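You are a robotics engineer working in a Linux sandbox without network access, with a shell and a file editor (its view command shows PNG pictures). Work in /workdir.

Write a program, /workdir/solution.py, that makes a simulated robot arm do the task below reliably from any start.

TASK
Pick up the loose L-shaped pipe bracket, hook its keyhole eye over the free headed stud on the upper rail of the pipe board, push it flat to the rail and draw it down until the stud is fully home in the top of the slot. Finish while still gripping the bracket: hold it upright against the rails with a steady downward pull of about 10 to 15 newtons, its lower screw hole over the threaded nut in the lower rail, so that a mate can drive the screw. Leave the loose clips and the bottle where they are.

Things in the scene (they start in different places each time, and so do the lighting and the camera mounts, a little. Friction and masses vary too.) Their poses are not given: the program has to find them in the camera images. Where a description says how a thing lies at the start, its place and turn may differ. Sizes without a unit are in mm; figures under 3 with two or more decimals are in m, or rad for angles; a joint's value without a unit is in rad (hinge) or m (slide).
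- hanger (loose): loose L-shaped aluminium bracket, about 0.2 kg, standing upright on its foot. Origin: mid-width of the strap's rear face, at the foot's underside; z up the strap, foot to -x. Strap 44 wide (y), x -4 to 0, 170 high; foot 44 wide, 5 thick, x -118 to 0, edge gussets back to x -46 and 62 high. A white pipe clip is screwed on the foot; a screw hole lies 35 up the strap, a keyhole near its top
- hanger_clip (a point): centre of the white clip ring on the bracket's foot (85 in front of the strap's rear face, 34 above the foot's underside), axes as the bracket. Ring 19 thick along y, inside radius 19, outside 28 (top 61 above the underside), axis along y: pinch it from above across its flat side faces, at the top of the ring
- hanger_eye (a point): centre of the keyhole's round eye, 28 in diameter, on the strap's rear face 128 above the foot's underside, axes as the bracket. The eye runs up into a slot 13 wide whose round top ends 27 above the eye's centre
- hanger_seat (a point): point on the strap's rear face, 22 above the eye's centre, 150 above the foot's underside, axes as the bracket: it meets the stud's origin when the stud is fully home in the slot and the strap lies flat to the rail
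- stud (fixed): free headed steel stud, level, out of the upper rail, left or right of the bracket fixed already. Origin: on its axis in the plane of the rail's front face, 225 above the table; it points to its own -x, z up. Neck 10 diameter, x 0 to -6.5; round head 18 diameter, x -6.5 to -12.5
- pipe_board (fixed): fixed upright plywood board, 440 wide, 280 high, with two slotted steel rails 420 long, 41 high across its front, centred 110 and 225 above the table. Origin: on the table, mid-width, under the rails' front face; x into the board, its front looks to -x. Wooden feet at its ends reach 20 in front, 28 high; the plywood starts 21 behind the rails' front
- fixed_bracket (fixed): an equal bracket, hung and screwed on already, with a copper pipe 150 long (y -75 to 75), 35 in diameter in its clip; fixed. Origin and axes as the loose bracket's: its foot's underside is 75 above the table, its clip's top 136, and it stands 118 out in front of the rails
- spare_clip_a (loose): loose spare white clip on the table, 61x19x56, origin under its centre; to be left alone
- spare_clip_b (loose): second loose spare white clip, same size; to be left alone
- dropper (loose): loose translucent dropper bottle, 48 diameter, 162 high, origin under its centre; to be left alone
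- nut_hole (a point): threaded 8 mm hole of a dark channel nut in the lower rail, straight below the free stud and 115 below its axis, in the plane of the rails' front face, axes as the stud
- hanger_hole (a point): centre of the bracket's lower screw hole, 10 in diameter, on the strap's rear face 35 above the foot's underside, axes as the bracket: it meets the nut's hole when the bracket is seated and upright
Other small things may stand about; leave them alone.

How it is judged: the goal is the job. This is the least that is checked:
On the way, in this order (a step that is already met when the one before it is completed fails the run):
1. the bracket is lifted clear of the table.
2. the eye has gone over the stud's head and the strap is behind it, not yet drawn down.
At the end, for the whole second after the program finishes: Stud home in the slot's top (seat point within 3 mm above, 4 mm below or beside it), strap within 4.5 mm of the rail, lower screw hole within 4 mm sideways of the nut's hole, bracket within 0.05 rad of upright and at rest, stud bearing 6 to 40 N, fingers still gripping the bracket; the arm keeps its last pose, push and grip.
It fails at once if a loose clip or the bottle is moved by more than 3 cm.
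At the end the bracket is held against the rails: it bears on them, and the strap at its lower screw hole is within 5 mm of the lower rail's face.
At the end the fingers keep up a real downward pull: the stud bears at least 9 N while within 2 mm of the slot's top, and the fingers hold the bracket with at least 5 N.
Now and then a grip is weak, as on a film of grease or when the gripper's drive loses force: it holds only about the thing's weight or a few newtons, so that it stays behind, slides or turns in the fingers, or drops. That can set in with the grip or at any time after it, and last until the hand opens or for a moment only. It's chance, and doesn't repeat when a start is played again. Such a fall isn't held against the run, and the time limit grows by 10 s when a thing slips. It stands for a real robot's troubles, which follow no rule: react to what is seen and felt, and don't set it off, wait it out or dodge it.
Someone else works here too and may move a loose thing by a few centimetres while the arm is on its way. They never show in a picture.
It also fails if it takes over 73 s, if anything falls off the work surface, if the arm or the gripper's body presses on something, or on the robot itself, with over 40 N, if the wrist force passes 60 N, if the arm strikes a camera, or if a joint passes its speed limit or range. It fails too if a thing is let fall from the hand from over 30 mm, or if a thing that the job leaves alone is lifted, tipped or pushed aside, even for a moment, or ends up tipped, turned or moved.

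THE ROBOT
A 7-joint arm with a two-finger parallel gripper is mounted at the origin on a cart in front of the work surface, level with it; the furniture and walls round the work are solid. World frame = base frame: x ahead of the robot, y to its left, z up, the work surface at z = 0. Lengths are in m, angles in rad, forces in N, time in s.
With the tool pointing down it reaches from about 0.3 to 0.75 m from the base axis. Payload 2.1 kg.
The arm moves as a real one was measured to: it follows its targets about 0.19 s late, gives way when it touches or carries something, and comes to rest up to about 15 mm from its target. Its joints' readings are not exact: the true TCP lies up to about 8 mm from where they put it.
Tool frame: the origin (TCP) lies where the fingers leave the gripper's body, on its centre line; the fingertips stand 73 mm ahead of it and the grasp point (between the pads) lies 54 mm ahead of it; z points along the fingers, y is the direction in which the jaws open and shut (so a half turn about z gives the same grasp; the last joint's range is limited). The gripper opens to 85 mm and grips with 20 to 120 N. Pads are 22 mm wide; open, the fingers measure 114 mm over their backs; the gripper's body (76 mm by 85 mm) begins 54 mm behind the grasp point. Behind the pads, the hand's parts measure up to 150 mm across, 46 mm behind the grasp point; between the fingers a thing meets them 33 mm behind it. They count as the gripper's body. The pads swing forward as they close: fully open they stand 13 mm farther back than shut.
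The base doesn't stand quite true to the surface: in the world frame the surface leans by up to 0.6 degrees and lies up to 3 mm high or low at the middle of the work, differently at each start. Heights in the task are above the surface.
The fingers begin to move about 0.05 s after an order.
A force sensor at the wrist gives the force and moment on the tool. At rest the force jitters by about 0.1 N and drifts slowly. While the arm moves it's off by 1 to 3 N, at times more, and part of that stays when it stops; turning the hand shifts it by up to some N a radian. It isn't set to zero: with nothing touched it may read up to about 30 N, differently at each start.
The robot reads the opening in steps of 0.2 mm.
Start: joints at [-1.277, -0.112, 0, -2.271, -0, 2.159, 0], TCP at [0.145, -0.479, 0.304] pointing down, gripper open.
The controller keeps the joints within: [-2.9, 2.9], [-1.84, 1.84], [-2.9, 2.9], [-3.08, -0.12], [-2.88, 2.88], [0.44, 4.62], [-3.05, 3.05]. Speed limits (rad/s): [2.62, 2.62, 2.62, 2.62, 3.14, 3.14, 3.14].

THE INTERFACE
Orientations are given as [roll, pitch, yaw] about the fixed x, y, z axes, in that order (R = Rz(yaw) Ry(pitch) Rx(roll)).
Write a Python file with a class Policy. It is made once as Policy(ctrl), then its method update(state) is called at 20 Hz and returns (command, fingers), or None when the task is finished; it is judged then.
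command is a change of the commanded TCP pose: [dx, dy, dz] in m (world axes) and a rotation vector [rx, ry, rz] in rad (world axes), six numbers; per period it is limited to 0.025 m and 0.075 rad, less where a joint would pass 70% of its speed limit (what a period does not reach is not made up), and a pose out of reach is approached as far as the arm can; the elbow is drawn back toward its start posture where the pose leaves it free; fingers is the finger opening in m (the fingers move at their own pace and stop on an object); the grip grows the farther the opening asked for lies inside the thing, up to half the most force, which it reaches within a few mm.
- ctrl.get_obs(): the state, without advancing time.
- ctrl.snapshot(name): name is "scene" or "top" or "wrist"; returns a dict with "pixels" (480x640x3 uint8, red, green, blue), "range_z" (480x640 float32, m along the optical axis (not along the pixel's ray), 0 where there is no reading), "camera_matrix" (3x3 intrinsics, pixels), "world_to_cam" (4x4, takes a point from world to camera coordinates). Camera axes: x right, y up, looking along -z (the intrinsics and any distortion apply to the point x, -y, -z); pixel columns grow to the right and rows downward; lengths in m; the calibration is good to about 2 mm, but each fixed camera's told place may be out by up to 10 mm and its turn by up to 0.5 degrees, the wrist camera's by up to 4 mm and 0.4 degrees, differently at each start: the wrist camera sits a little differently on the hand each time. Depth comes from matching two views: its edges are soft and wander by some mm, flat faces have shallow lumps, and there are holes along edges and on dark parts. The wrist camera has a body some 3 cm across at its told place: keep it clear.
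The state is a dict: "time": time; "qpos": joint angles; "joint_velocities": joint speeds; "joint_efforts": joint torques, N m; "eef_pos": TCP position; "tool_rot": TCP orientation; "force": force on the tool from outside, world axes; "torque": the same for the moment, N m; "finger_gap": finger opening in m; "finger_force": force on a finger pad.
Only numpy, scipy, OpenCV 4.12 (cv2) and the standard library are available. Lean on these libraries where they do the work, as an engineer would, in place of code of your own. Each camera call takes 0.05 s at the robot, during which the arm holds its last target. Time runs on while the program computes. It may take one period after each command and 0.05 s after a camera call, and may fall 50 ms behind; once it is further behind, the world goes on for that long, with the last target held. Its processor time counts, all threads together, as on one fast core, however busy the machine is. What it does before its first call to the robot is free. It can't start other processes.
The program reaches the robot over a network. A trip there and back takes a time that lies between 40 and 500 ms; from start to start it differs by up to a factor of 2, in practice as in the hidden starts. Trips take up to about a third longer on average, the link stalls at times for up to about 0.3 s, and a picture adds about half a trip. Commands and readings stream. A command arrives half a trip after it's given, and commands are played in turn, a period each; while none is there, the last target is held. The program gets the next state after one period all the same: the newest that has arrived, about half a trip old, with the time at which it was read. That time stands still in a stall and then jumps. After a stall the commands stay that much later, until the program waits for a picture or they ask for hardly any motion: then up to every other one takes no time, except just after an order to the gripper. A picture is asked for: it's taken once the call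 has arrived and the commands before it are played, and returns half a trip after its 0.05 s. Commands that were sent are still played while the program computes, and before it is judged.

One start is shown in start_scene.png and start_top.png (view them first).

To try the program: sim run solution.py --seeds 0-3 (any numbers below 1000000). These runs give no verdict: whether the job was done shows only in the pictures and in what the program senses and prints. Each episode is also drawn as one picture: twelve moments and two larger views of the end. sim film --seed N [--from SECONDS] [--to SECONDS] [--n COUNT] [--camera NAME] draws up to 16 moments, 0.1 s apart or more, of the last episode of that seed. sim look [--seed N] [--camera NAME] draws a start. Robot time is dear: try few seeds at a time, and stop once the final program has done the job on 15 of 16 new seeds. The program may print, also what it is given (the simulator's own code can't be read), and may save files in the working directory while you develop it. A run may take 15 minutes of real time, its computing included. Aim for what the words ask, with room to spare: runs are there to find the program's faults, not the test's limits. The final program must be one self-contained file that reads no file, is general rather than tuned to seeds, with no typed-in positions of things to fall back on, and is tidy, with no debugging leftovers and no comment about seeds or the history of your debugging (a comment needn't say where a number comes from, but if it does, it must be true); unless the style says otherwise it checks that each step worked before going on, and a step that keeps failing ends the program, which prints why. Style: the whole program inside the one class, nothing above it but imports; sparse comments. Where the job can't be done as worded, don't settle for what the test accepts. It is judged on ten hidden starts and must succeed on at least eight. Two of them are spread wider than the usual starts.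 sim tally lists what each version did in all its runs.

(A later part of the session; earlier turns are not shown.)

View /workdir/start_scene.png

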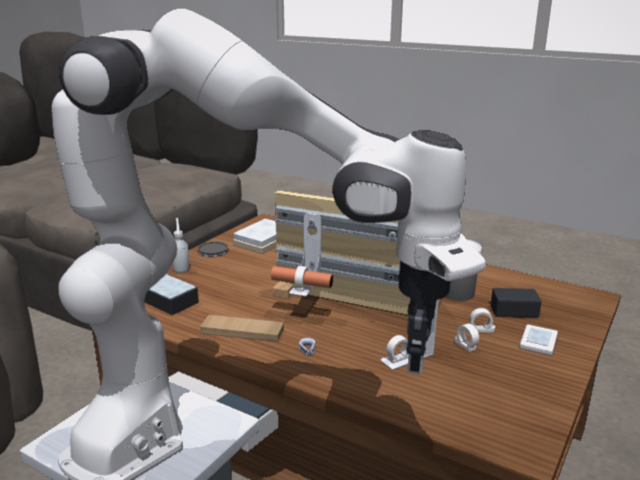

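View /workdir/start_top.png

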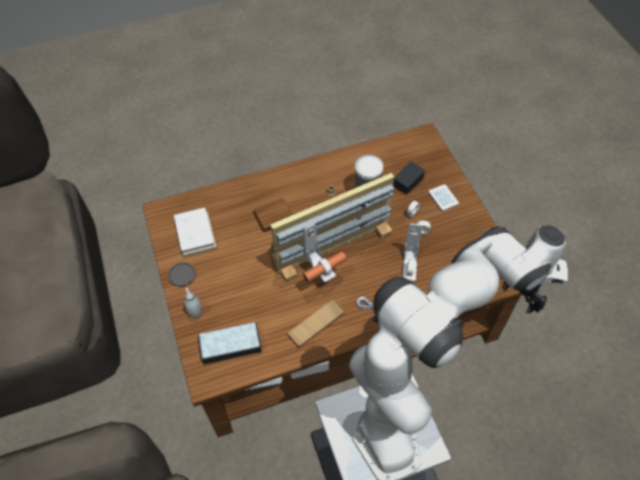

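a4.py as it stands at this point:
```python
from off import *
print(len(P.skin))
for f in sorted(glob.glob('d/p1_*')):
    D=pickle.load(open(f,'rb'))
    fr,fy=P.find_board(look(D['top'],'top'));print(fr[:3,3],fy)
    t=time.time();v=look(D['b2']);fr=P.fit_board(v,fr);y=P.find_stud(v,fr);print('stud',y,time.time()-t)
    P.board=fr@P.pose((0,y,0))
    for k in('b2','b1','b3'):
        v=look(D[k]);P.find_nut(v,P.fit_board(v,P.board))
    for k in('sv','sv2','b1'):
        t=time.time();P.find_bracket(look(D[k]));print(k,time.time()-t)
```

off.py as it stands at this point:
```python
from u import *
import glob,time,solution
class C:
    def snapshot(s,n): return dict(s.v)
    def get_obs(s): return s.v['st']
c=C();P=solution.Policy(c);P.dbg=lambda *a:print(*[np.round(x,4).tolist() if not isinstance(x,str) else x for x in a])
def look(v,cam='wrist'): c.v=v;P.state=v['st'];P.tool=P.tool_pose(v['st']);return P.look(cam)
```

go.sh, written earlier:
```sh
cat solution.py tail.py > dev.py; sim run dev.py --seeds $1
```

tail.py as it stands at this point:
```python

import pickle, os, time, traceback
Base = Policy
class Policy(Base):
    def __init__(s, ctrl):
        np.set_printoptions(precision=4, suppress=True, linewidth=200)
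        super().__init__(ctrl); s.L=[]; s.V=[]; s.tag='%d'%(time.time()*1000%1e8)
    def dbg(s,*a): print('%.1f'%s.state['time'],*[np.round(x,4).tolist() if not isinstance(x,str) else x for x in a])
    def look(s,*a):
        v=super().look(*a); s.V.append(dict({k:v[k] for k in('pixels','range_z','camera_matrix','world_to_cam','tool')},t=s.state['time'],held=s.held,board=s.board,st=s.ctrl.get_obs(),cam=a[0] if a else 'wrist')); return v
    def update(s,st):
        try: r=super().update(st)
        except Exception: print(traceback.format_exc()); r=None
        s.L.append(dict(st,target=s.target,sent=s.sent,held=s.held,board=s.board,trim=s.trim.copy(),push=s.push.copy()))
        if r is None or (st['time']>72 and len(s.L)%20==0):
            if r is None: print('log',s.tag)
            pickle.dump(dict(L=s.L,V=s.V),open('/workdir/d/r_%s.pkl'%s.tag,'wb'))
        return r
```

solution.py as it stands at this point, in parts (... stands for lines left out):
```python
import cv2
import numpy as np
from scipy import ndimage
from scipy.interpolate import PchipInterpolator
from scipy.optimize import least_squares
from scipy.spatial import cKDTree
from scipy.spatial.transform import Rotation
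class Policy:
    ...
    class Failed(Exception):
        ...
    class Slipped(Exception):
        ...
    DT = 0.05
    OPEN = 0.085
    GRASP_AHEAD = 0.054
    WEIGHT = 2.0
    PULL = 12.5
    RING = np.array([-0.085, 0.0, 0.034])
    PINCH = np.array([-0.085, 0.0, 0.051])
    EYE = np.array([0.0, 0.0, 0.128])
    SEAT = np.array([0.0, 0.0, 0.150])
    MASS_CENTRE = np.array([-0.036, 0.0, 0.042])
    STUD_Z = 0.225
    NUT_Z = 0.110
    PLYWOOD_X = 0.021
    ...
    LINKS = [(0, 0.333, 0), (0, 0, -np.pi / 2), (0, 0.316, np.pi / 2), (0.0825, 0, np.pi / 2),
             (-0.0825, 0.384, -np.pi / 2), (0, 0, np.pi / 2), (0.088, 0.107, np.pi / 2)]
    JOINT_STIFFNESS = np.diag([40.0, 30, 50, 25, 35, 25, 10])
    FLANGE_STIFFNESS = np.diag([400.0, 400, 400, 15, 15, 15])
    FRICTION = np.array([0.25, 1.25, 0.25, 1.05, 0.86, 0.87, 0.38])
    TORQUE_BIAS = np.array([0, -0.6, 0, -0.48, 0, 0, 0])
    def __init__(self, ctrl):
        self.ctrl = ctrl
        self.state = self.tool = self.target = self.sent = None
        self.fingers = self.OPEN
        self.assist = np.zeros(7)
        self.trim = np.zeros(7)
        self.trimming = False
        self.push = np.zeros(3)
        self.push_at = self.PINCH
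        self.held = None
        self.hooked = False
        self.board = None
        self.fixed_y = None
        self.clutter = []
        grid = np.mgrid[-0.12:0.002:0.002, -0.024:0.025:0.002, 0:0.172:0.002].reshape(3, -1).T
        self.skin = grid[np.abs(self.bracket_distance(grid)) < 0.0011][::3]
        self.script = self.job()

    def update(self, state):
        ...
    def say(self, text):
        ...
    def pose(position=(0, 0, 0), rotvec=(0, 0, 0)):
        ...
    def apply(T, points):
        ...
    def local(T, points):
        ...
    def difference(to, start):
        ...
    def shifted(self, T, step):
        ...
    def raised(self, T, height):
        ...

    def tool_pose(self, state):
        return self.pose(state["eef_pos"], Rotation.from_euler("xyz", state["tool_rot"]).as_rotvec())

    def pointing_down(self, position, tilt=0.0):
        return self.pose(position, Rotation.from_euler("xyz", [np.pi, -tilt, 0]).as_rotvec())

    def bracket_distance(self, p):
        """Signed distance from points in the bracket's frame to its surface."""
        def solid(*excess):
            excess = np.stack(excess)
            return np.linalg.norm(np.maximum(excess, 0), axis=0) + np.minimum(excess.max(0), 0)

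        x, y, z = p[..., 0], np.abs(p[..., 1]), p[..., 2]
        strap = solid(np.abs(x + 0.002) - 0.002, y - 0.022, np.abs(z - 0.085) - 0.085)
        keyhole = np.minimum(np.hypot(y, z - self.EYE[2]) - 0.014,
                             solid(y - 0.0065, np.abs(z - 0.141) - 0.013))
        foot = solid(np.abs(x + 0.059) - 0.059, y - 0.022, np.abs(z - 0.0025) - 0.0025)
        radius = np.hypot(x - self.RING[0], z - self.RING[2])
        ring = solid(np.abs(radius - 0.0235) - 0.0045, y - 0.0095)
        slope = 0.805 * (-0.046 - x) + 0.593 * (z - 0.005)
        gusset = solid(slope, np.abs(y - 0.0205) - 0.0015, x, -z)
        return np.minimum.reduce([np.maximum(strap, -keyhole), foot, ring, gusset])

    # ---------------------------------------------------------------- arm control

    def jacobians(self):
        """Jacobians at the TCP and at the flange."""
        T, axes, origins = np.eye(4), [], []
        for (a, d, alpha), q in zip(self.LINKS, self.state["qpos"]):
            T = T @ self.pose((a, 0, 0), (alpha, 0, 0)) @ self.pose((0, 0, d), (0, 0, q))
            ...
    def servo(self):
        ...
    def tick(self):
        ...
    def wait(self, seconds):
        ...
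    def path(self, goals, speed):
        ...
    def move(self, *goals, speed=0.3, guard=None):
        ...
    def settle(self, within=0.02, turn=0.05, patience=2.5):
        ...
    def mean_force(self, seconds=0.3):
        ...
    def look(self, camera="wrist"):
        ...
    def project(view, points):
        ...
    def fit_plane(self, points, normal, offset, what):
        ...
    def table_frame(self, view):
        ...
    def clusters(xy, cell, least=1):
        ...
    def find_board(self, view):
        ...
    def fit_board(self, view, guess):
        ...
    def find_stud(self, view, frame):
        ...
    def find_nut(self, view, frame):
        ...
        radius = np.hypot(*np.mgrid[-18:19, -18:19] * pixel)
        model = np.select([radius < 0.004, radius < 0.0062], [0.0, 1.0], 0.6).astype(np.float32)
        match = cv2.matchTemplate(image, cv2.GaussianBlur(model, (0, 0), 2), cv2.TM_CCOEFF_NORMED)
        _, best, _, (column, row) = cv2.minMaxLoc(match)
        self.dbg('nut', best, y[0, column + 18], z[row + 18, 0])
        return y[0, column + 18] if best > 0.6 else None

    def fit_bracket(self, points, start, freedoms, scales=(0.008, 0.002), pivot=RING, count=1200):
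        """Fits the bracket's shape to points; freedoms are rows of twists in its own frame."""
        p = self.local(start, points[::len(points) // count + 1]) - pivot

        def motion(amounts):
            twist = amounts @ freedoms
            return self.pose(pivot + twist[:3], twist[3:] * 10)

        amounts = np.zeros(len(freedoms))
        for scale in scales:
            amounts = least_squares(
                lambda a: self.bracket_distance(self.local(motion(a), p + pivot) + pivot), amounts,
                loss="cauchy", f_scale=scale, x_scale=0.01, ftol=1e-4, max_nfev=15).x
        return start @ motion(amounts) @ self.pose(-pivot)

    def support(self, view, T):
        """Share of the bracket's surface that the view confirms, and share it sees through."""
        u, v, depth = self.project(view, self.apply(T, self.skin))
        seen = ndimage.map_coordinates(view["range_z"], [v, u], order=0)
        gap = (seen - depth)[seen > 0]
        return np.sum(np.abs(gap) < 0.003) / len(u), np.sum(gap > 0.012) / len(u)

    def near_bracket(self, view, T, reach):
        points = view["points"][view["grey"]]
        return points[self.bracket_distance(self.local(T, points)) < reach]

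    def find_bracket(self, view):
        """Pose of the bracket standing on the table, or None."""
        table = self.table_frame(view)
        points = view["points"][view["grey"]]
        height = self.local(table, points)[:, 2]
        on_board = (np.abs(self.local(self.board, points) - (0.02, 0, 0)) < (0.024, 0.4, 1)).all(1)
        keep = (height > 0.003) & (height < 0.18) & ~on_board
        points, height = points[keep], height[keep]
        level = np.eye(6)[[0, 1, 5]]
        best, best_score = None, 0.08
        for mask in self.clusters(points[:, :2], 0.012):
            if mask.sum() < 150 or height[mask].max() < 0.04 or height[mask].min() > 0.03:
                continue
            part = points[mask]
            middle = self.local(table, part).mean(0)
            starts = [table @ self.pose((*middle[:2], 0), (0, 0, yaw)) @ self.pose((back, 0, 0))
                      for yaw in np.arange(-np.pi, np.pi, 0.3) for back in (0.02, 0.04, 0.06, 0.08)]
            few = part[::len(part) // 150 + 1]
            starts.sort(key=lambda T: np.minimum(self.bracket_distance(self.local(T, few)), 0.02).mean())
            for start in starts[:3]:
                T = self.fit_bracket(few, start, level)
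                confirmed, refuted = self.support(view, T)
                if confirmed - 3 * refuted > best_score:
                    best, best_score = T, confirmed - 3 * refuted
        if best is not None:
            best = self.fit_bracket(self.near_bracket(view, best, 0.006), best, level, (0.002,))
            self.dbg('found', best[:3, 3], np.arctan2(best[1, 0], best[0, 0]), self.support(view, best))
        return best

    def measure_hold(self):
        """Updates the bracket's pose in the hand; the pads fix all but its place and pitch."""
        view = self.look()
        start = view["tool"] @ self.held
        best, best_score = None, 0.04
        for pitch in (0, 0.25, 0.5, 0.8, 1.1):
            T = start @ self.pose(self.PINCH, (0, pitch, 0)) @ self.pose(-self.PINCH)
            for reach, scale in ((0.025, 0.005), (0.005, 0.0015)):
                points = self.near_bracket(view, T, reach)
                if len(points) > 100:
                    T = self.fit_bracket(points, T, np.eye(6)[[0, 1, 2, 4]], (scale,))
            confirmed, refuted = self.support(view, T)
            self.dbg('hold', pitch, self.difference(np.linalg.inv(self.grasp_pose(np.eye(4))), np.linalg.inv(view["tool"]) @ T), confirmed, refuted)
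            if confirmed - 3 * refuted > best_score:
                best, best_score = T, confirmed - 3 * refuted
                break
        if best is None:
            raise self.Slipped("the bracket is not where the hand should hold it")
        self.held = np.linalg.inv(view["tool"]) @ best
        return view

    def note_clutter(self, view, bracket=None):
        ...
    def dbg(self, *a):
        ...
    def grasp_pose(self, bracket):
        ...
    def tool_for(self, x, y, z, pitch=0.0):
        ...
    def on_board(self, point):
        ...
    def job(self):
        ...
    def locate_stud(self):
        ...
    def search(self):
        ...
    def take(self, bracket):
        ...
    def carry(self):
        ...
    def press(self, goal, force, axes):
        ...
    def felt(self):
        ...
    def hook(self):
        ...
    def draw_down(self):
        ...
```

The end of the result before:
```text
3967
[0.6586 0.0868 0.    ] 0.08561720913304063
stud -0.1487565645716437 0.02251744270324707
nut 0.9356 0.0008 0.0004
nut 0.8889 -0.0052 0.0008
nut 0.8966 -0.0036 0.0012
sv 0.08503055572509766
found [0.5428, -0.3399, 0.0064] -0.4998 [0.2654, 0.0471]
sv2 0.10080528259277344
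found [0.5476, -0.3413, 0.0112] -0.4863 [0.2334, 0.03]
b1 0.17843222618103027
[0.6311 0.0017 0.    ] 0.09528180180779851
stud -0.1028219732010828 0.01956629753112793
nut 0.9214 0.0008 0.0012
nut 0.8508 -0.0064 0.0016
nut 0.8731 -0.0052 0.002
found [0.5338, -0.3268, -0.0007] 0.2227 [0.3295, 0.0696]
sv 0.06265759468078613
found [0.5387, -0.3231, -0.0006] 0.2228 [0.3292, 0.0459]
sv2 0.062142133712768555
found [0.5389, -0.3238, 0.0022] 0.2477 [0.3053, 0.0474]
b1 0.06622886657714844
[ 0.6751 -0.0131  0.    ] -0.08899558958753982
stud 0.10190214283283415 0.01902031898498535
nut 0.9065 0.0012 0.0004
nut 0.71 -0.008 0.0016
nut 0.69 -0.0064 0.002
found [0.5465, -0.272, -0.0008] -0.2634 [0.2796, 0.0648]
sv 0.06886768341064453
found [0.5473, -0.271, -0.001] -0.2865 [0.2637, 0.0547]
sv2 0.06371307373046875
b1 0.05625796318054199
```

```bash
cd /workdir; python3 - <<'E'
s=open('solution.py').read()
s=s.replace("""        grid = np.mgrid[-0.12:0.002:0.002, -0.024:0.025:0.002, 0:0.172:0.002].reshape(3, -1).T
        self.skin = grid[np.abs(self.bracket_distance(grid)) < 0.0011][::3]""","""        grid = np.mgrid[-0.118:0:0.002, -0.02:0.021:0.002, 0.003:0.17:0.002].reshape(3, -1).T
        self.skin = grid[self.bracket_distance(grid) < -0.0014][::2]""")
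s=s.replace("np.sum(np.abs(gap) < 0.003)","np.sum(np.abs(gap + 0.002) < 0.004)")
open('solution.py','w').write(s)
E
OMP_NUM_THREADS=1 python3 a4.py | grep -A1 found; sh go.sh 1-2
```

```text
found [0.5418, -0.3412, 0.0069] -0.4821 [0.5485, 0.0144]
sv 0.08723688125610352
found [0.5428, -0.34, 0.0064] -0.5005 [0.4994, 0.0072]
sv2 0.09585332870483398
found [0.5476, -0.3413, 0.0112] -0.4863 [0.4176, 0.0102]
b1 0.16537976264953613
--
found [0.5376, -0.3261, -0.0007] 0.2211 [0.5862, 0.0102]
sv 0.060752153396606445
found [0.5387, -0.3231, -0.0006] 0.2228 [0.5866, 0.0102]
sv2 0.05118298530578613
found [0.5389, -0.3238, 0.0022] 0.2477 [0.4812, 0.0055]
b1 0.059734344482421875
--
found [0.5465, -0.272, -0.0008] -0.2634 [0.5239, 0.0157]
sv 0.057851552963256836
found [0.5473, -0.271, -0.001] -0.2865 [0.4799, 0.0106]
sv2 0.059023380279541016
seed 1: ran (35.11 s, 0.24 s of it while the program computed)
  peaks (forces smoothed over 0.04 s; joint_speed as a share of its limit): {'wrist_N': 15.14, 'joint_speed': 0.29}
  printed:
    5.7 nut 0.9445 -0.0024 0.0008
    5.7 board [[0.9619, -0.2733, -0.0033, 0.7021], [0.2733, 0.9617, 0.02, -0.0578], [-0.0023, -0.0201, 0.9998, 0.0045]] 0.2342
    8.7 found [0.5403, -0.341, 0.0093] -0.491 [0.5417, 0.0152]
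    11.1 found [0.5409, -0.3399, 0.0061] -0.4886 [0.5294, 0.0076]
    11.1 take 0.1 [-0.0009, 0.0005, -0.1015, 0.0041, 0.0008, -0.0001]
    13.9 found [0.5427, -0.3363, 0.0056] -0.4742 [0.3054, 0.0072]
    13.9 take 0.0 [0.0002, 0.002, -0.0012, 0.0062, -0.0003, 0.008]
    15.2 closed 0.0177 57.8932
    15.2 hold 0 [-0.0003, -0.0018, -0.0022, -0.0, 0.0094, 0.0] 0.1779 0.0136
    15.2 carry 0.03 -0.07 [-0.2302, -0.2299, 0.1234]
    16.8 hold 0 [-0.0, -0.0014, -0.0022, -0.0, 0.0132, 0.0] 0.1694 0.0161
    22.9 hold 0 [-0.0001, -0.0015, -0.0023, -0.0, 0.0128, 0.0] 0.1681 0.0178
    22.9 again [0.0003, 0.0001, 0.0, 0.0016, 0.0001, 0.0028] [0.0002, -0.0004, 0.225]
    25.1 before [-0.0194, -0.0005, 0.2254] [0.0002, 0.0005, -0.0003, -0.0011, 0.0014, 0.0009]
    27.3 pressed [0.002, 0.0004, 0.2267] [0.0012, 0.0003, 0.1288] [4.4238, -0.2668, -0.662]
    32.3 down [0.0015, 0.0002, 0.2229] [0.0008, 0.0006, 0.1079] [6.4458, -1.1173, -14.6764] 10.066 12
    32.3 hold 0 [-0.0012, -0.0015, -0.0006, -0.0, -0.0079, 0.0] 0.1635 0.0174
    32.3 down [-0.0004, 0.0003, 0.2246] [0.0012, 0.0006, 0.1096] [6.4458, -1.1173, -14.6764] 10.066 12
    33.6 down [-0.0004, 0.0003, 0.2246] [0.0012, 0.0006, 0.1096] [6.5198, -1.1211, -14.5074] 10.066 12
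    log 21750613
seed 2: ran (33.87 s, 0.31 s of it while the program computed)
  peaks (forces smoothed over 0.04 s; joint_speed as a share of its limit): {'wrist_N': 14.4, 'joint_speed': 0.29}; upsets: ['hanger was moved 19 mm at 10.1 s']
  printed:
    5.4 nut 0.9162 -0.0024 0.0016
    5.4 board [[0.9976, 0.0693, -0.0096, 0.6236], [-0.0692, 0.9976, 0.0066, -0.1038], [0.01, -0.0059, 0.9999, 0.0012]] 0.1986
    8.0 found [0.5388, -0.3252, 0.0021] 0.2234 [0.5743, 0.0089]
    10.8 found [0.5549, -0.3316, -0.0013] 0.2091 [0.5282, 0.0055]
    10.8 take 0.1 [0.0143, -0.0064, -0.1016, -0.0038, 0.0097, -0.0118]
    14.1 found [0.5553, -0.3255, -0.0011] 0.2564 [0.302, 0.0034]
    14.1 take 0.0 [0.0005, 0.0017, -0.0003, 0.0048, -0.0011, 0.0474]
    15.5 found [0.5553, -0.3249, -0.0011] 0.2589 [0.3079, 0.0059]
    15.5 take 0.0 [-0.0009, -0.0, -0.0, 0.0028, -0.0008, 0.006]
    16.8 closed 0.0177 58.3559
    16.8 hold 0 [0.0009, -0.0008, -0.0004, 0.0, 0.004, -0.0] 0.1864 0.0059
    16.8 carry 0.038 -0.07 [-0.0512, -0.2257, 0.1247]
    18.5 hold 0 [0.001, -0.0009, -0.0006, -0.0, 0.008, -0.0] 0.1804 0.0047
    23.5 hold 0 [0.001, -0.0011, -0.0006, -0.0, 0.0069, -0.0] 0.1783 0.008
    23.5 again [-0.0005, 0.0, 0.0003, 0.0019, -0.0003, -0.0014] [-0.0006, -0.0004, 0.2253]
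    25.5 before [-0.0188, -0.0, 0.225] [-0.0002, 0.0002, 0.0002, -0.0002, 0.0025, -0.0024]
    27.9 pressed [0.001, 0.0002, 0.2265] [0.0002, 0.0002, 0.1285] [4.4143, -0.0488, -0.9303]
    31.1 down [0.0003, 0.0013, 0.2238] [-0.0002, 0.0012, 0.1088] [5.4894, -0.2998, -15.0012] 14.3396 12
    31.1 hold 0 [0.0, 0.002, 0.0008, 0.0, -0.0104, -0.0] 0.1741 0.0119
    31.1 down [-0.0012, 0.0044, 0.2252] [0.0002, 0.0044, 0.1102] [5.4894, -0.2998, -15.0012] 14.3396 12
    32.4 down [-0.0012, 0.0044, 0.2252] [0.0002, 0.0044, 0.1102] [5.4699, -0.3444, -15.1236] 14.3396 12
    log 21750537
seed 1 drawn, picture: /workdir/pics/film_6_1.png
seed 2 drawn, picture: /workdir/pics/film_6_2.png
2 run
```

View /workdir/pics/film_6_1.png

```bash
cd /workdir; cat > show.py <<'E'
from off import *
import sys
D=pickle.load(open('d/r_%s.pkl'%sys.argv[1],'rb'));L=D['L']
t0,t1=(float(sys.argv[2]),float(sys.argv[3])) if len(sys.argv)>2 else (0,99)
L=[l for l in L if t0<=l['time']<=t1]
t=np.array([l['time'] for l in L]);E=np.array([P.difference(pose(l),l['target']) for l in L])
g=lambda k:np.array([l[k] for l in L])
B=L[-1]['board']
S=[('pos err mm',t,np.clip(E[:,:3]*1e3,-8,8)),('rot err mrad',t,np.clip(E[:,3:]*1e3,-30,30)),('tcp z',t,g('eef_pos')[:,2]),('force',t,(g('force')-L[0]['force'])@B[:3,:3]),('torque',t,(g('torque')-L[0]['torque'])@B[:3,:3]),('trim',t,g('trim')),('gap,ff',t,np.c_[g('finger_gap')*1e3,g('finger_force')])]
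cv2.imwrite('m1.png',plot(S,H=190))
I=[]
for v in D['V'][1:]:
    if not t0<=v['t']<=t1: continue
    im=v['pixels'][...,::-1].copy()
    if v['held'] is not None:
        u,w,_=P.project(v,P.apply(v['tool']@v['held'],P.skin[::3]))
        for a,b in zip(u,w):
            if 0<=a<639 and 0<=b<479: im[int(b+.5),int(a+.5)]=(0,0,255)
    cv2.putText(im,'%.1f'%v['t'],(5,25),0,.9,(0,255,0),2);I.append(im)
I=I[-9:]
while len(I)%3: I.append(I[0]*0)
cv2.imwrite('m2.png',np.vstack([np.hstack(I[i:i+3]) for i in range(0,len(I),3)]))
E
python3 show.py 21750537
```

View /workdir/m1.png

View /workdir/m2.png

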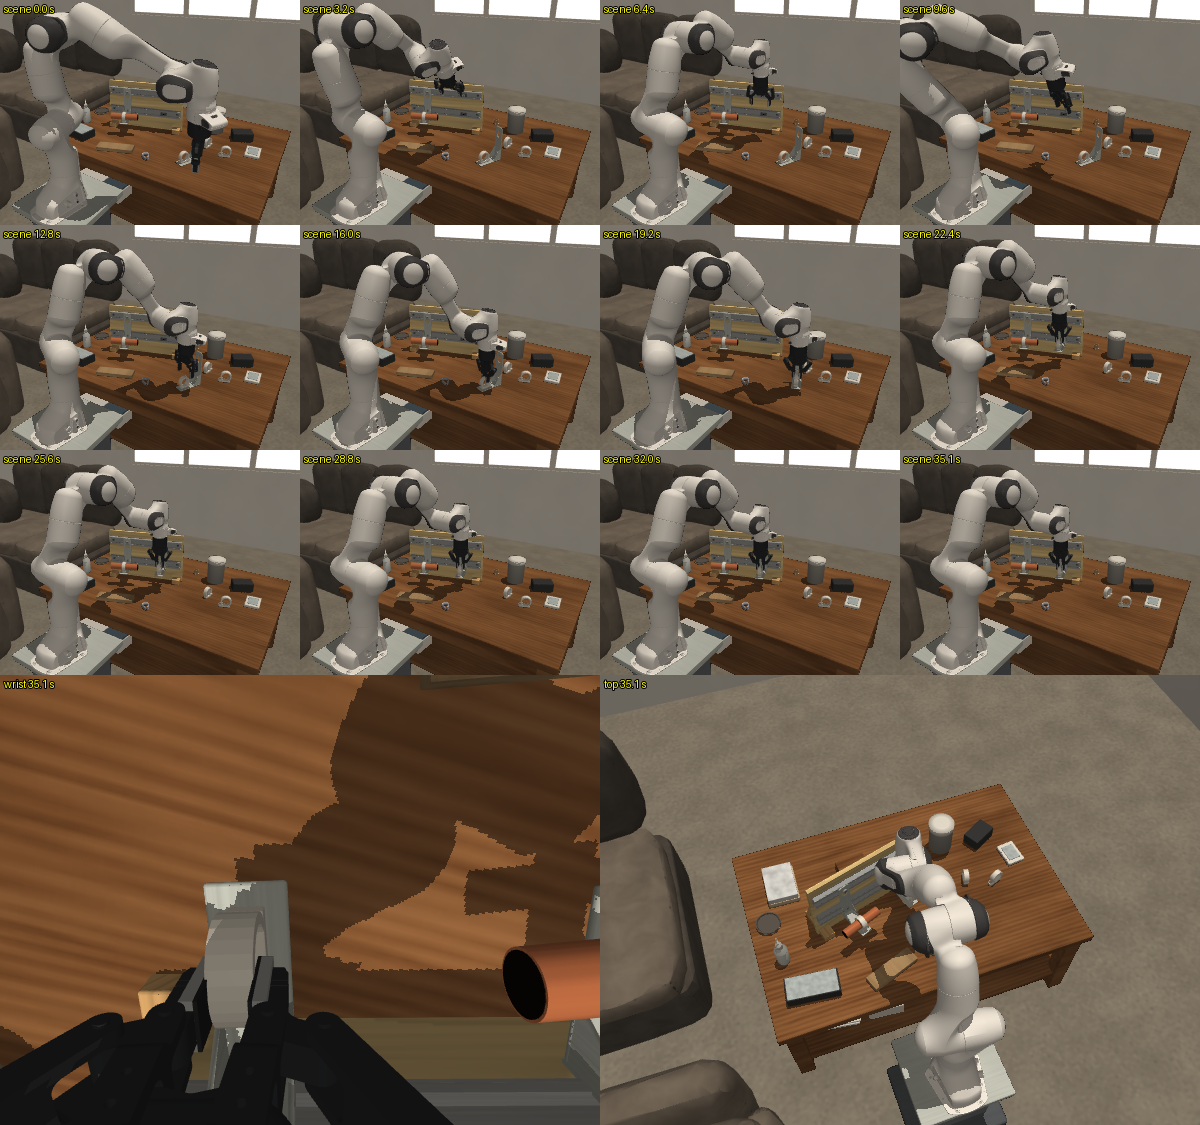

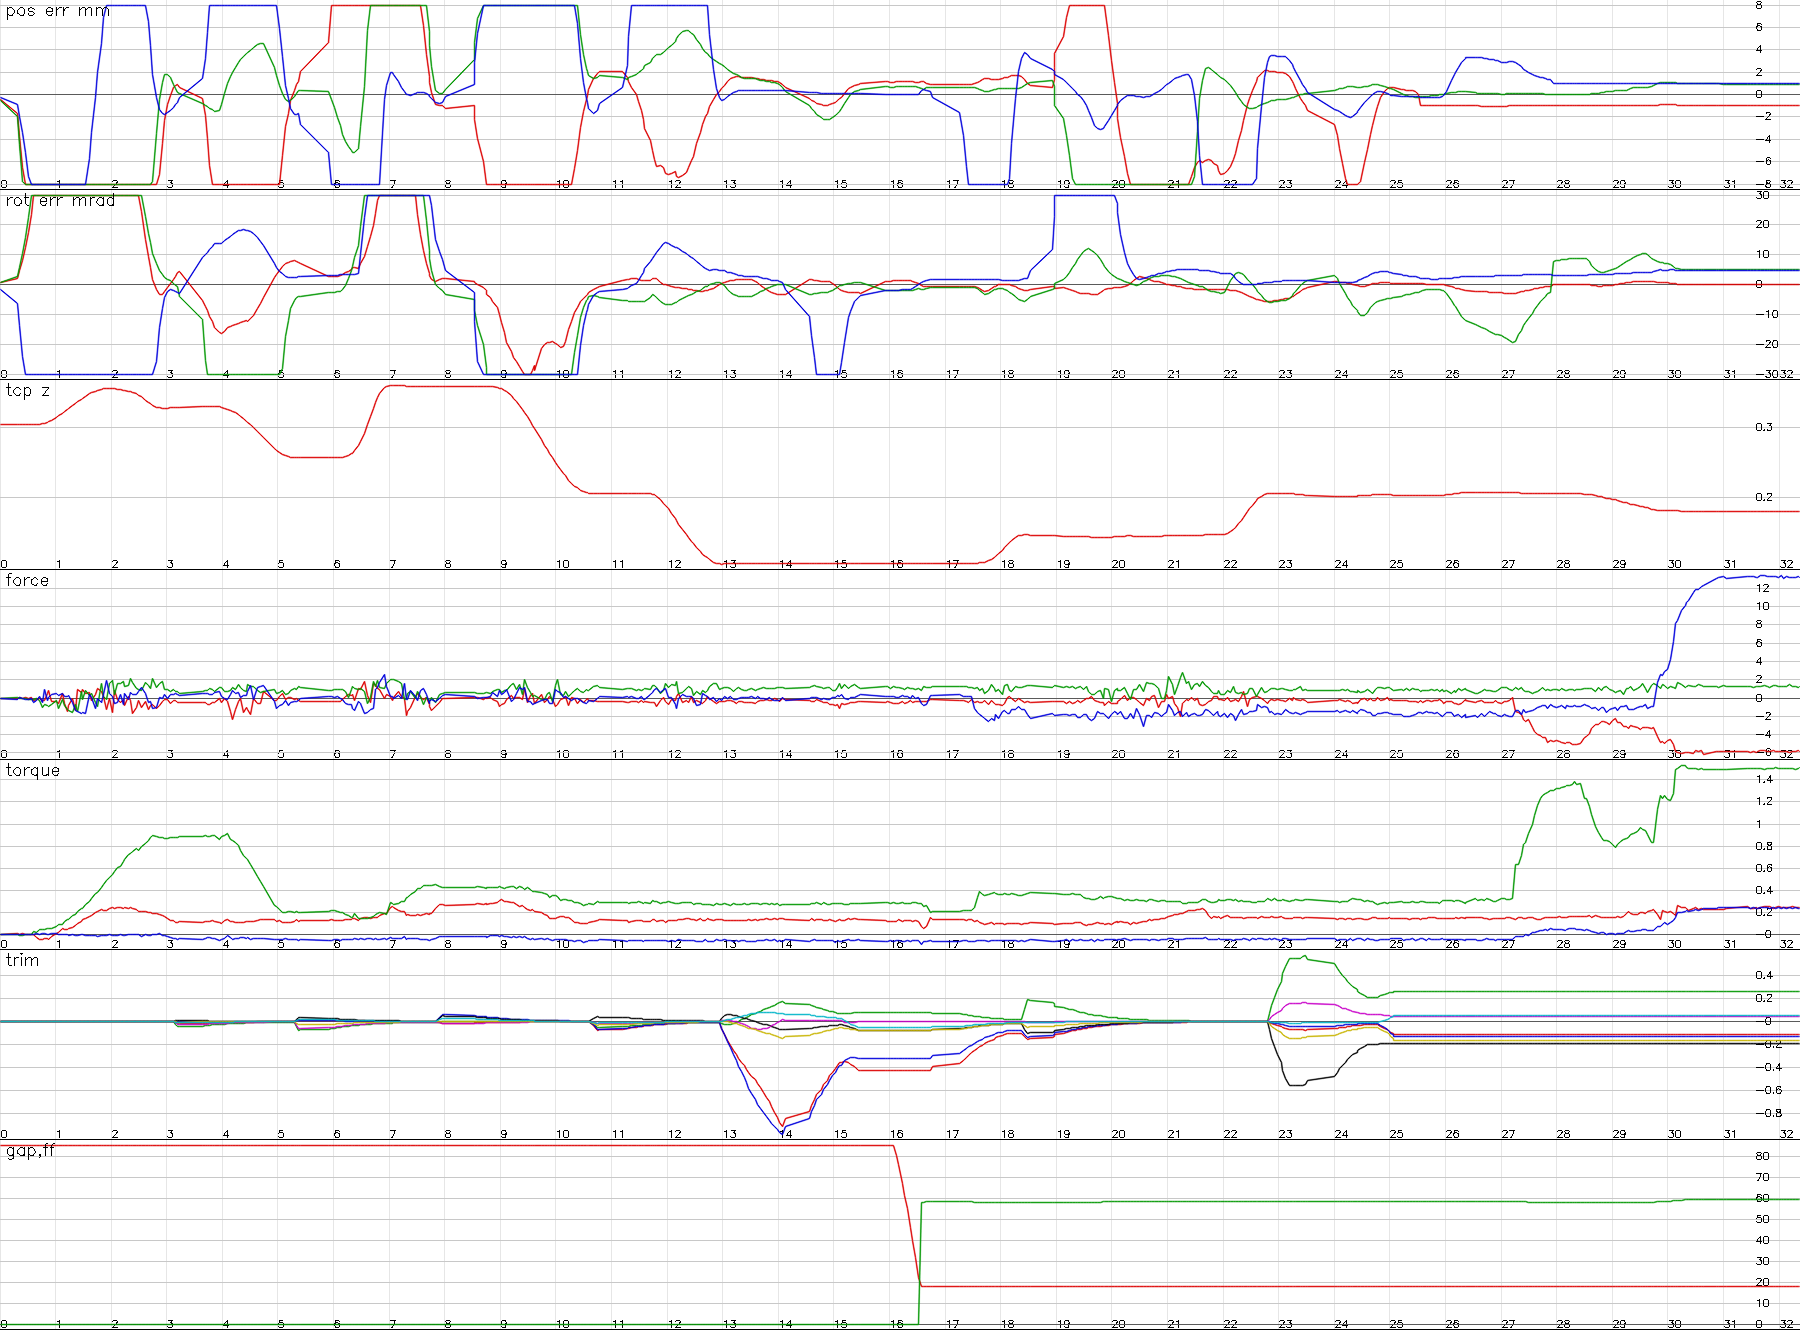

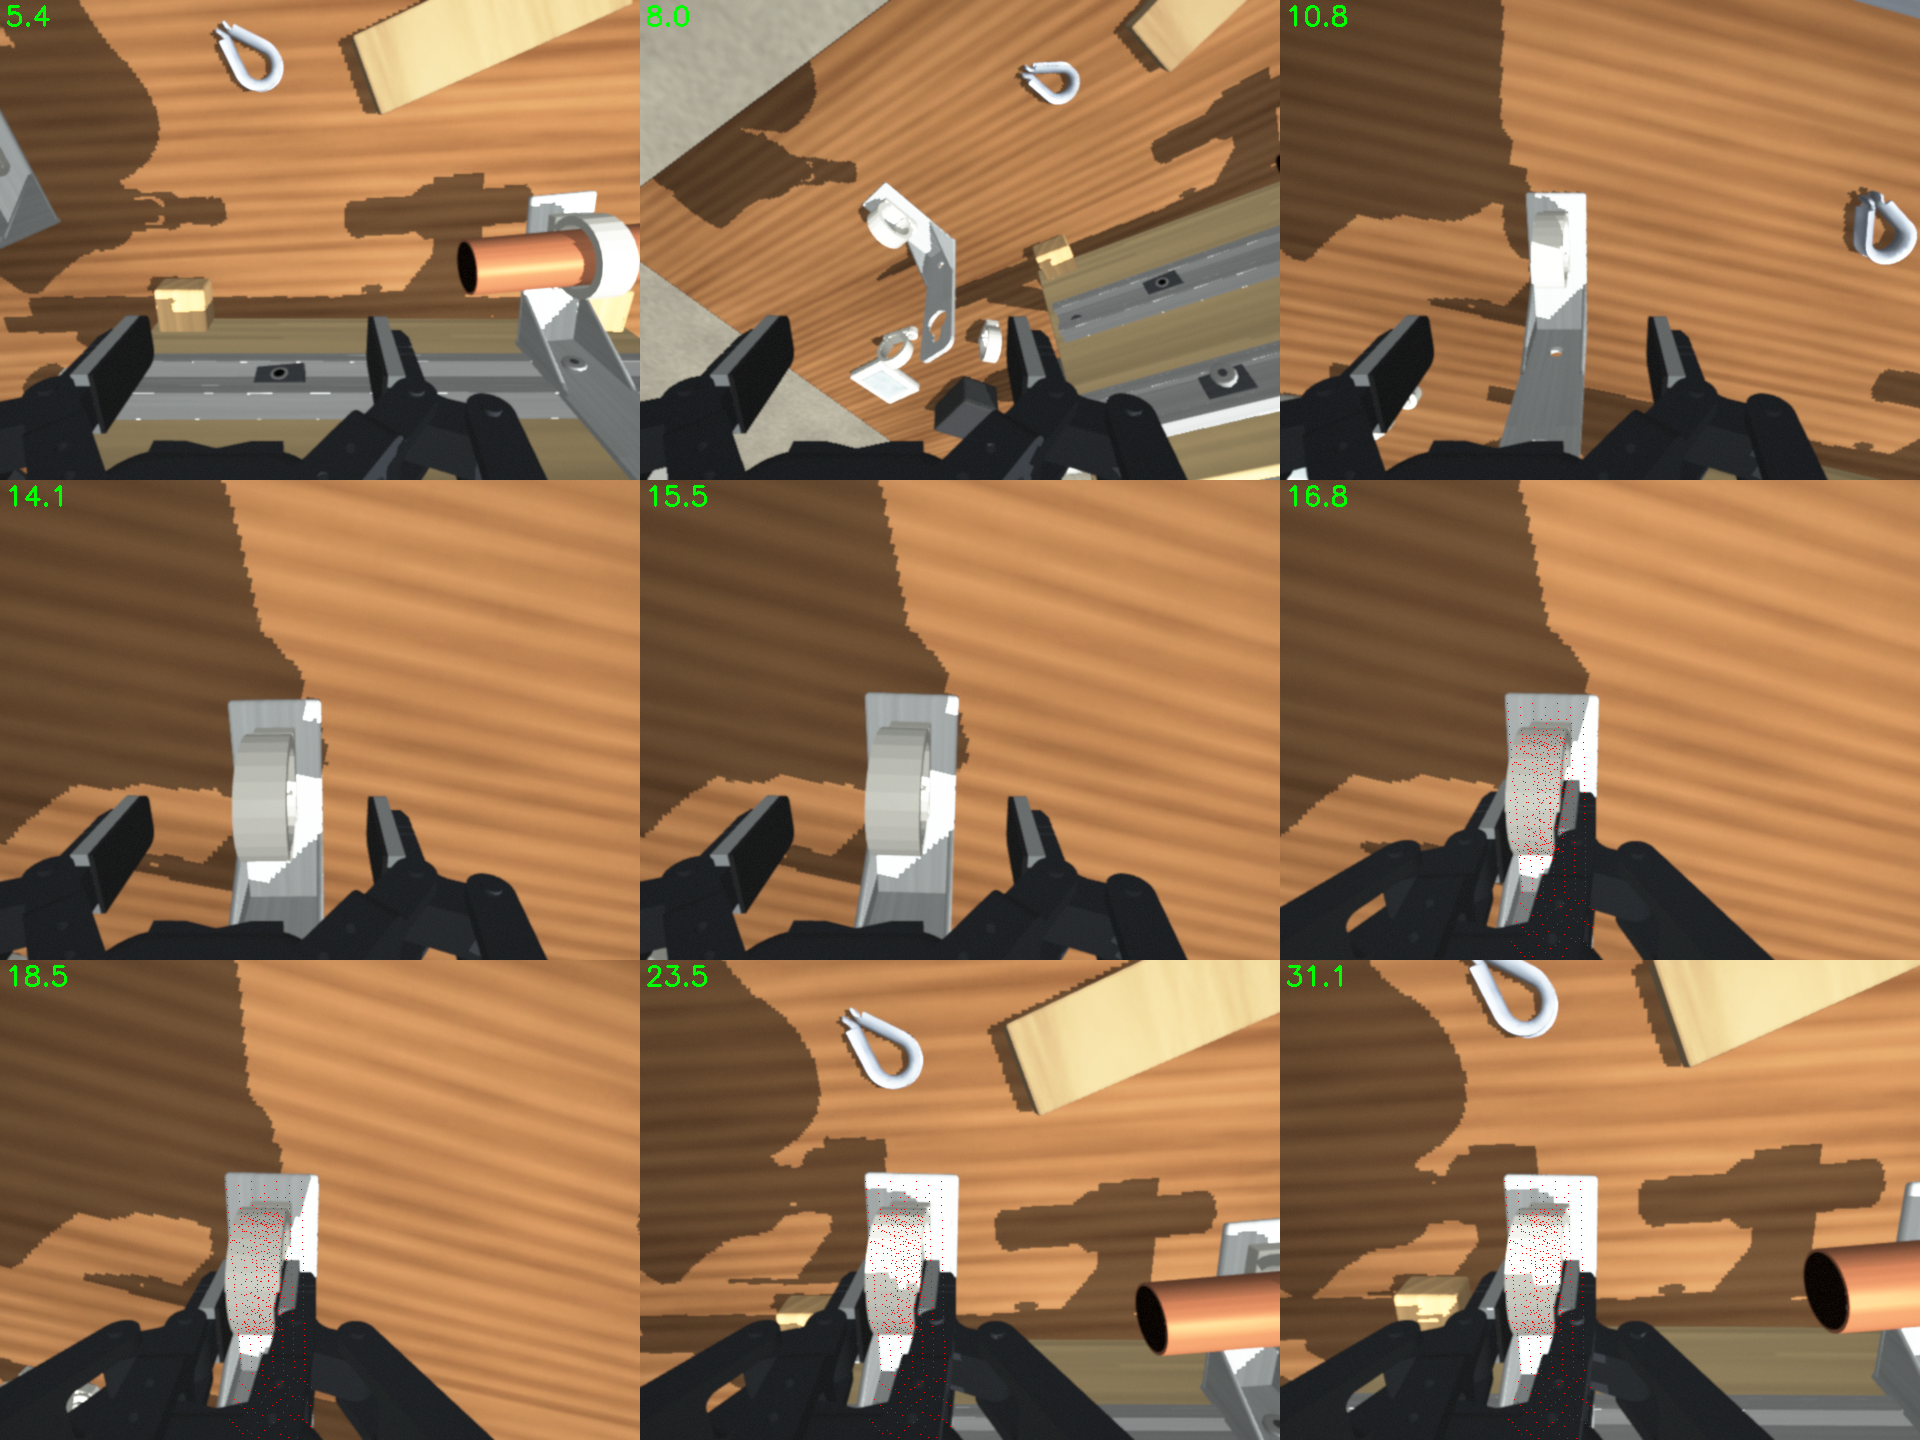

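```bash
cd /workdir; python3 - <<'E'
s=open('solution.py').read()
a=s.index("    def bracket_distance");b=s.index("    # ---------------------------------------------------------------- arm control")
s=s[:a]+'''    def bracket_distance(self, p, camera=None):
        """Signed distance from points in the bracket's frame to its surface.

        Given a camera's place, the plates are thickened away from it, so that a fit
        cannot settle on their hidden faces.
        """
        def between(axis, low, high):
            if camera is not None:
                low, high = low - 0.006 * (camera[axis] > high), high + 0.006 * (camera[axis] < low)
            return np.maximum(low - p[:, axis], p[:, axis] - high)

        def solid(*excess):
            excess = np.stack(excess)
            return np.linalg.norm(np.maximum(excess, 0), axis=0) + np.minimum(excess.max(0), 0)

        x, y, z = p[:, 0], np.abs(p[:, 1]), p[:, 2]
        strap = solid(between(0, -0.004, 0), y - 0.022, np.abs(z - 0.085) - 0.085)
        keyhole = np.minimum(np.hypot(y, z - self.EYE[2]) - 0.014,
                             solid(y - 0.0065, np.abs(z - 0.141) - 0.013))
        foot = solid(np.abs(x + 0.059) - 0.059, y - 0.022, between(2, 0, 0.005))
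        radius = np.hypot(x - self.RING[0], z - self.RING[2])
        ring = solid(np.abs(radius - 0.0235) - 0.0045, y - 0.0095)
        slope = 0.805 * (-0.046 - x) + 0.593 * (z - 0.005)
        gussets = solid(slope, np.minimum(between(1, 0.019, 0.022), between(1, -0.022, -0.019)), x, -z)
        return np.minimum.reduce([np.maximum(strap, -keyhole), foot, ring, gussets])

'''+s[b:]
a=s.index("    def fit_bracket");b=s.index("    def support")
s=s[:a]+'''    def fit_bracket(self, view, points, start, freedoms, scales):
        """Fits the bracket's shape to points; freedoms index a twist about its ring."""
        p = self.local(start, points[::len(points) // 1200 + 1])
        camera = self.local(start, np.linalg.inv(view["world_to_cam"])[:3, 3])

        def motion(amounts):
            twist = amounts @ np.eye(6)[freedoms]
            return self.pose(self.RING + twist[:3], twist[3:] * 10) @ self.pose(-self.RING)

        def misfit(amounts):
            return self.bracket_distance(self.local(motion(amounts), p), camera)

        amounts = np.zeros(len(freedoms))
        for scale in scales:
            amounts = least_squares(misfit, amounts, loss="cauchy", f_scale=scale, x_scale=0.01,
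                                    ftol=1e-4, gtol=None, max_nfev=20).x
        return start @ motion(amounts)

'''+s[b:]
s=s.replace("level = np.eye(6)[[0, 1, 5]]","level = [0, 1, 5]")
s=s.replace("self.fit_bracket(few, start, level)","self.fit_bracket(view, few, start, level, (0.008, 0.002))")
s=s.replace("self.fit_bracket(self.near_bracket(view, best, 0.006), best, level, (0.002,))","self.fit_bracket(view, self.near_bracket(view, best, 0.008), best, level, (0.003, 0.0015))")
s=s.replace("self.fit_bracket(points, T, np.eye(6)[[0, 1, 2, 4]], (scale,))","self.fit_bracket(view, points, T, [0, 1, 2, 4], (scale,))")
s=s.replace("""        points = view["points"][view["grey"]]
        return points[""","""        points = view["points"][view["grey"]]
        points = points[~self.part_of_board(points)]
        return points[""")
s=s.replace("""        on_board = (np.abs(self.local(self.board, points) - (0.02, 0, 0)) < (0.024, 0.4, 1)).all(1)
        keep = (height > 0.003) & (height < 0.18) & ~on_board""","""        keep = (height > 0.003) & (height < 0.18) & ~self.part_of_board(points)""")
s=s.replace("""    def near_bracket(""","""    def part_of_board(self, points):
        p = self.local(self.board, points)
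        fixed = np.abs(p - (-0.06, self.fixed_y, 0.165)) < (0.07, 0.04, 0.1)
        return fixed.all(1) | (np.abs(p - (0.02, self.middle_y, 0)) < (0.023, 0.23, 1)).all(1)

    def near_bracket(""")
open('solution.py','w').write(s)
E
cat > a5.py <<'E'
from off import *
import sys
for tag,fy,my in(('21750537',.1986,.1),('21750613',.234,.15)):
  D=pickle.load(open('d/r_%s.pkl'%tag,'rb'));P.fixed_y=fy;P.middle_y=my;ims=[]
  for v in D['V'][3:]:
    P.board=v['board'];w=look(v);t=time.time()
    if v['held'] is None: P.find_bracket(w)
    else:
        P.held=v['held'];P.measure_hold();T=w['tool']@P.held
        X,Y=np.meshgrid(np.arange(-.125,-.08,.0002),np.arange(-.03,.03,.0002),indexing='ij')
        u,vv,_=P.project(w,P.apply(T,np.stack([X,Y,0*X+.005],-1)))
        im=cv2.remap(w['pixels'],u.astype('f4'),vv.astype('f4'),cv2.INTER_CUBIC)[...,::-1].copy()
        im[35,::5]=(0,0,255);im[::5,40]=(0,0,255);im[::5,260]=(0,0,255);ims.append(im)
    print('   dt',round(time.time()-t,3))
  cv2.imwrite('o_%s.png'%tag,np.hstack(ims))
cv2.imwrite('m1.png',np.vstack([cv2.imread('o_%s.png'%t) for t in('21750537','21750613')]))
E
OMP_NUM_THREADS=1 python3 a5.py
```

View /workdir/m1.png

```text
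found [0.539, -0.3256, 0.0021] 0.2206 [0.5735, 0.008]
   dt 0.321
found [0.5549, -0.3314, -0.0013] 0.2112 [0.5256, 0.0051]
   dt 0.105
found [0.556, -0.3279, -0.0011] 0.2287 [0.2961, 0.0034]
   dt 0.115
found [0.556, -0.3282, -0.001] 0.2247 [0.2978, 0.0042]
   dt 0.124
hold 0 [0.0009, -0.0008, -0.0004, -0.0, 0.004, 0.0] 0.1864 0.0059
   dt 0.043
hold 0 [0.001, -0.0009, -0.0006, -0.0, 0.008, -0.0] 0.1804 0.0047
   dt 0.041
hold 0 [0.001, -0.0011, -0.0006, -0.0, 0.007, 0.0] 0.1796 0.008
   dt 0.045
hold 0 [0.0001, -0.0008, 0.0008, 0.0, -0.0099, -0.0] 0.1834 0.0047
   dt 0.048
found [0.5402, -0.3414, 0.0093] -0.4916 [0.5379, 0.0148]
   dt 0.182
found [0.541, -0.3397, 0.0061] -0.4855 [0.5286, 0.0072]
   dt 0.121
found [0.543, -0.3359, 0.0055] -0.4705 [0.3062, 0.008]
   dt 0.103
hold 0 [-0.0003, -0.0019, -0.0022, -0.0, 0.0093, 0.0] 0.1745 0.0136
   dt 0.037
hold 0 [-0.0, -0.0015, -0.0022, -0.0, 0.0132, -0.0] 0.1703 0.0161
   dt 0.041
hold 0 [-0.0001, -0.0016, -0.0023, -0.0, 0.0131, 0.0] 0.1665 0.0165
   dt 0.043
hold 0 [-0.0012, -0.0016, -0.0006, -0.0, -0.008, 0.0] 0.1656 0.0161
   dt 0.04
```

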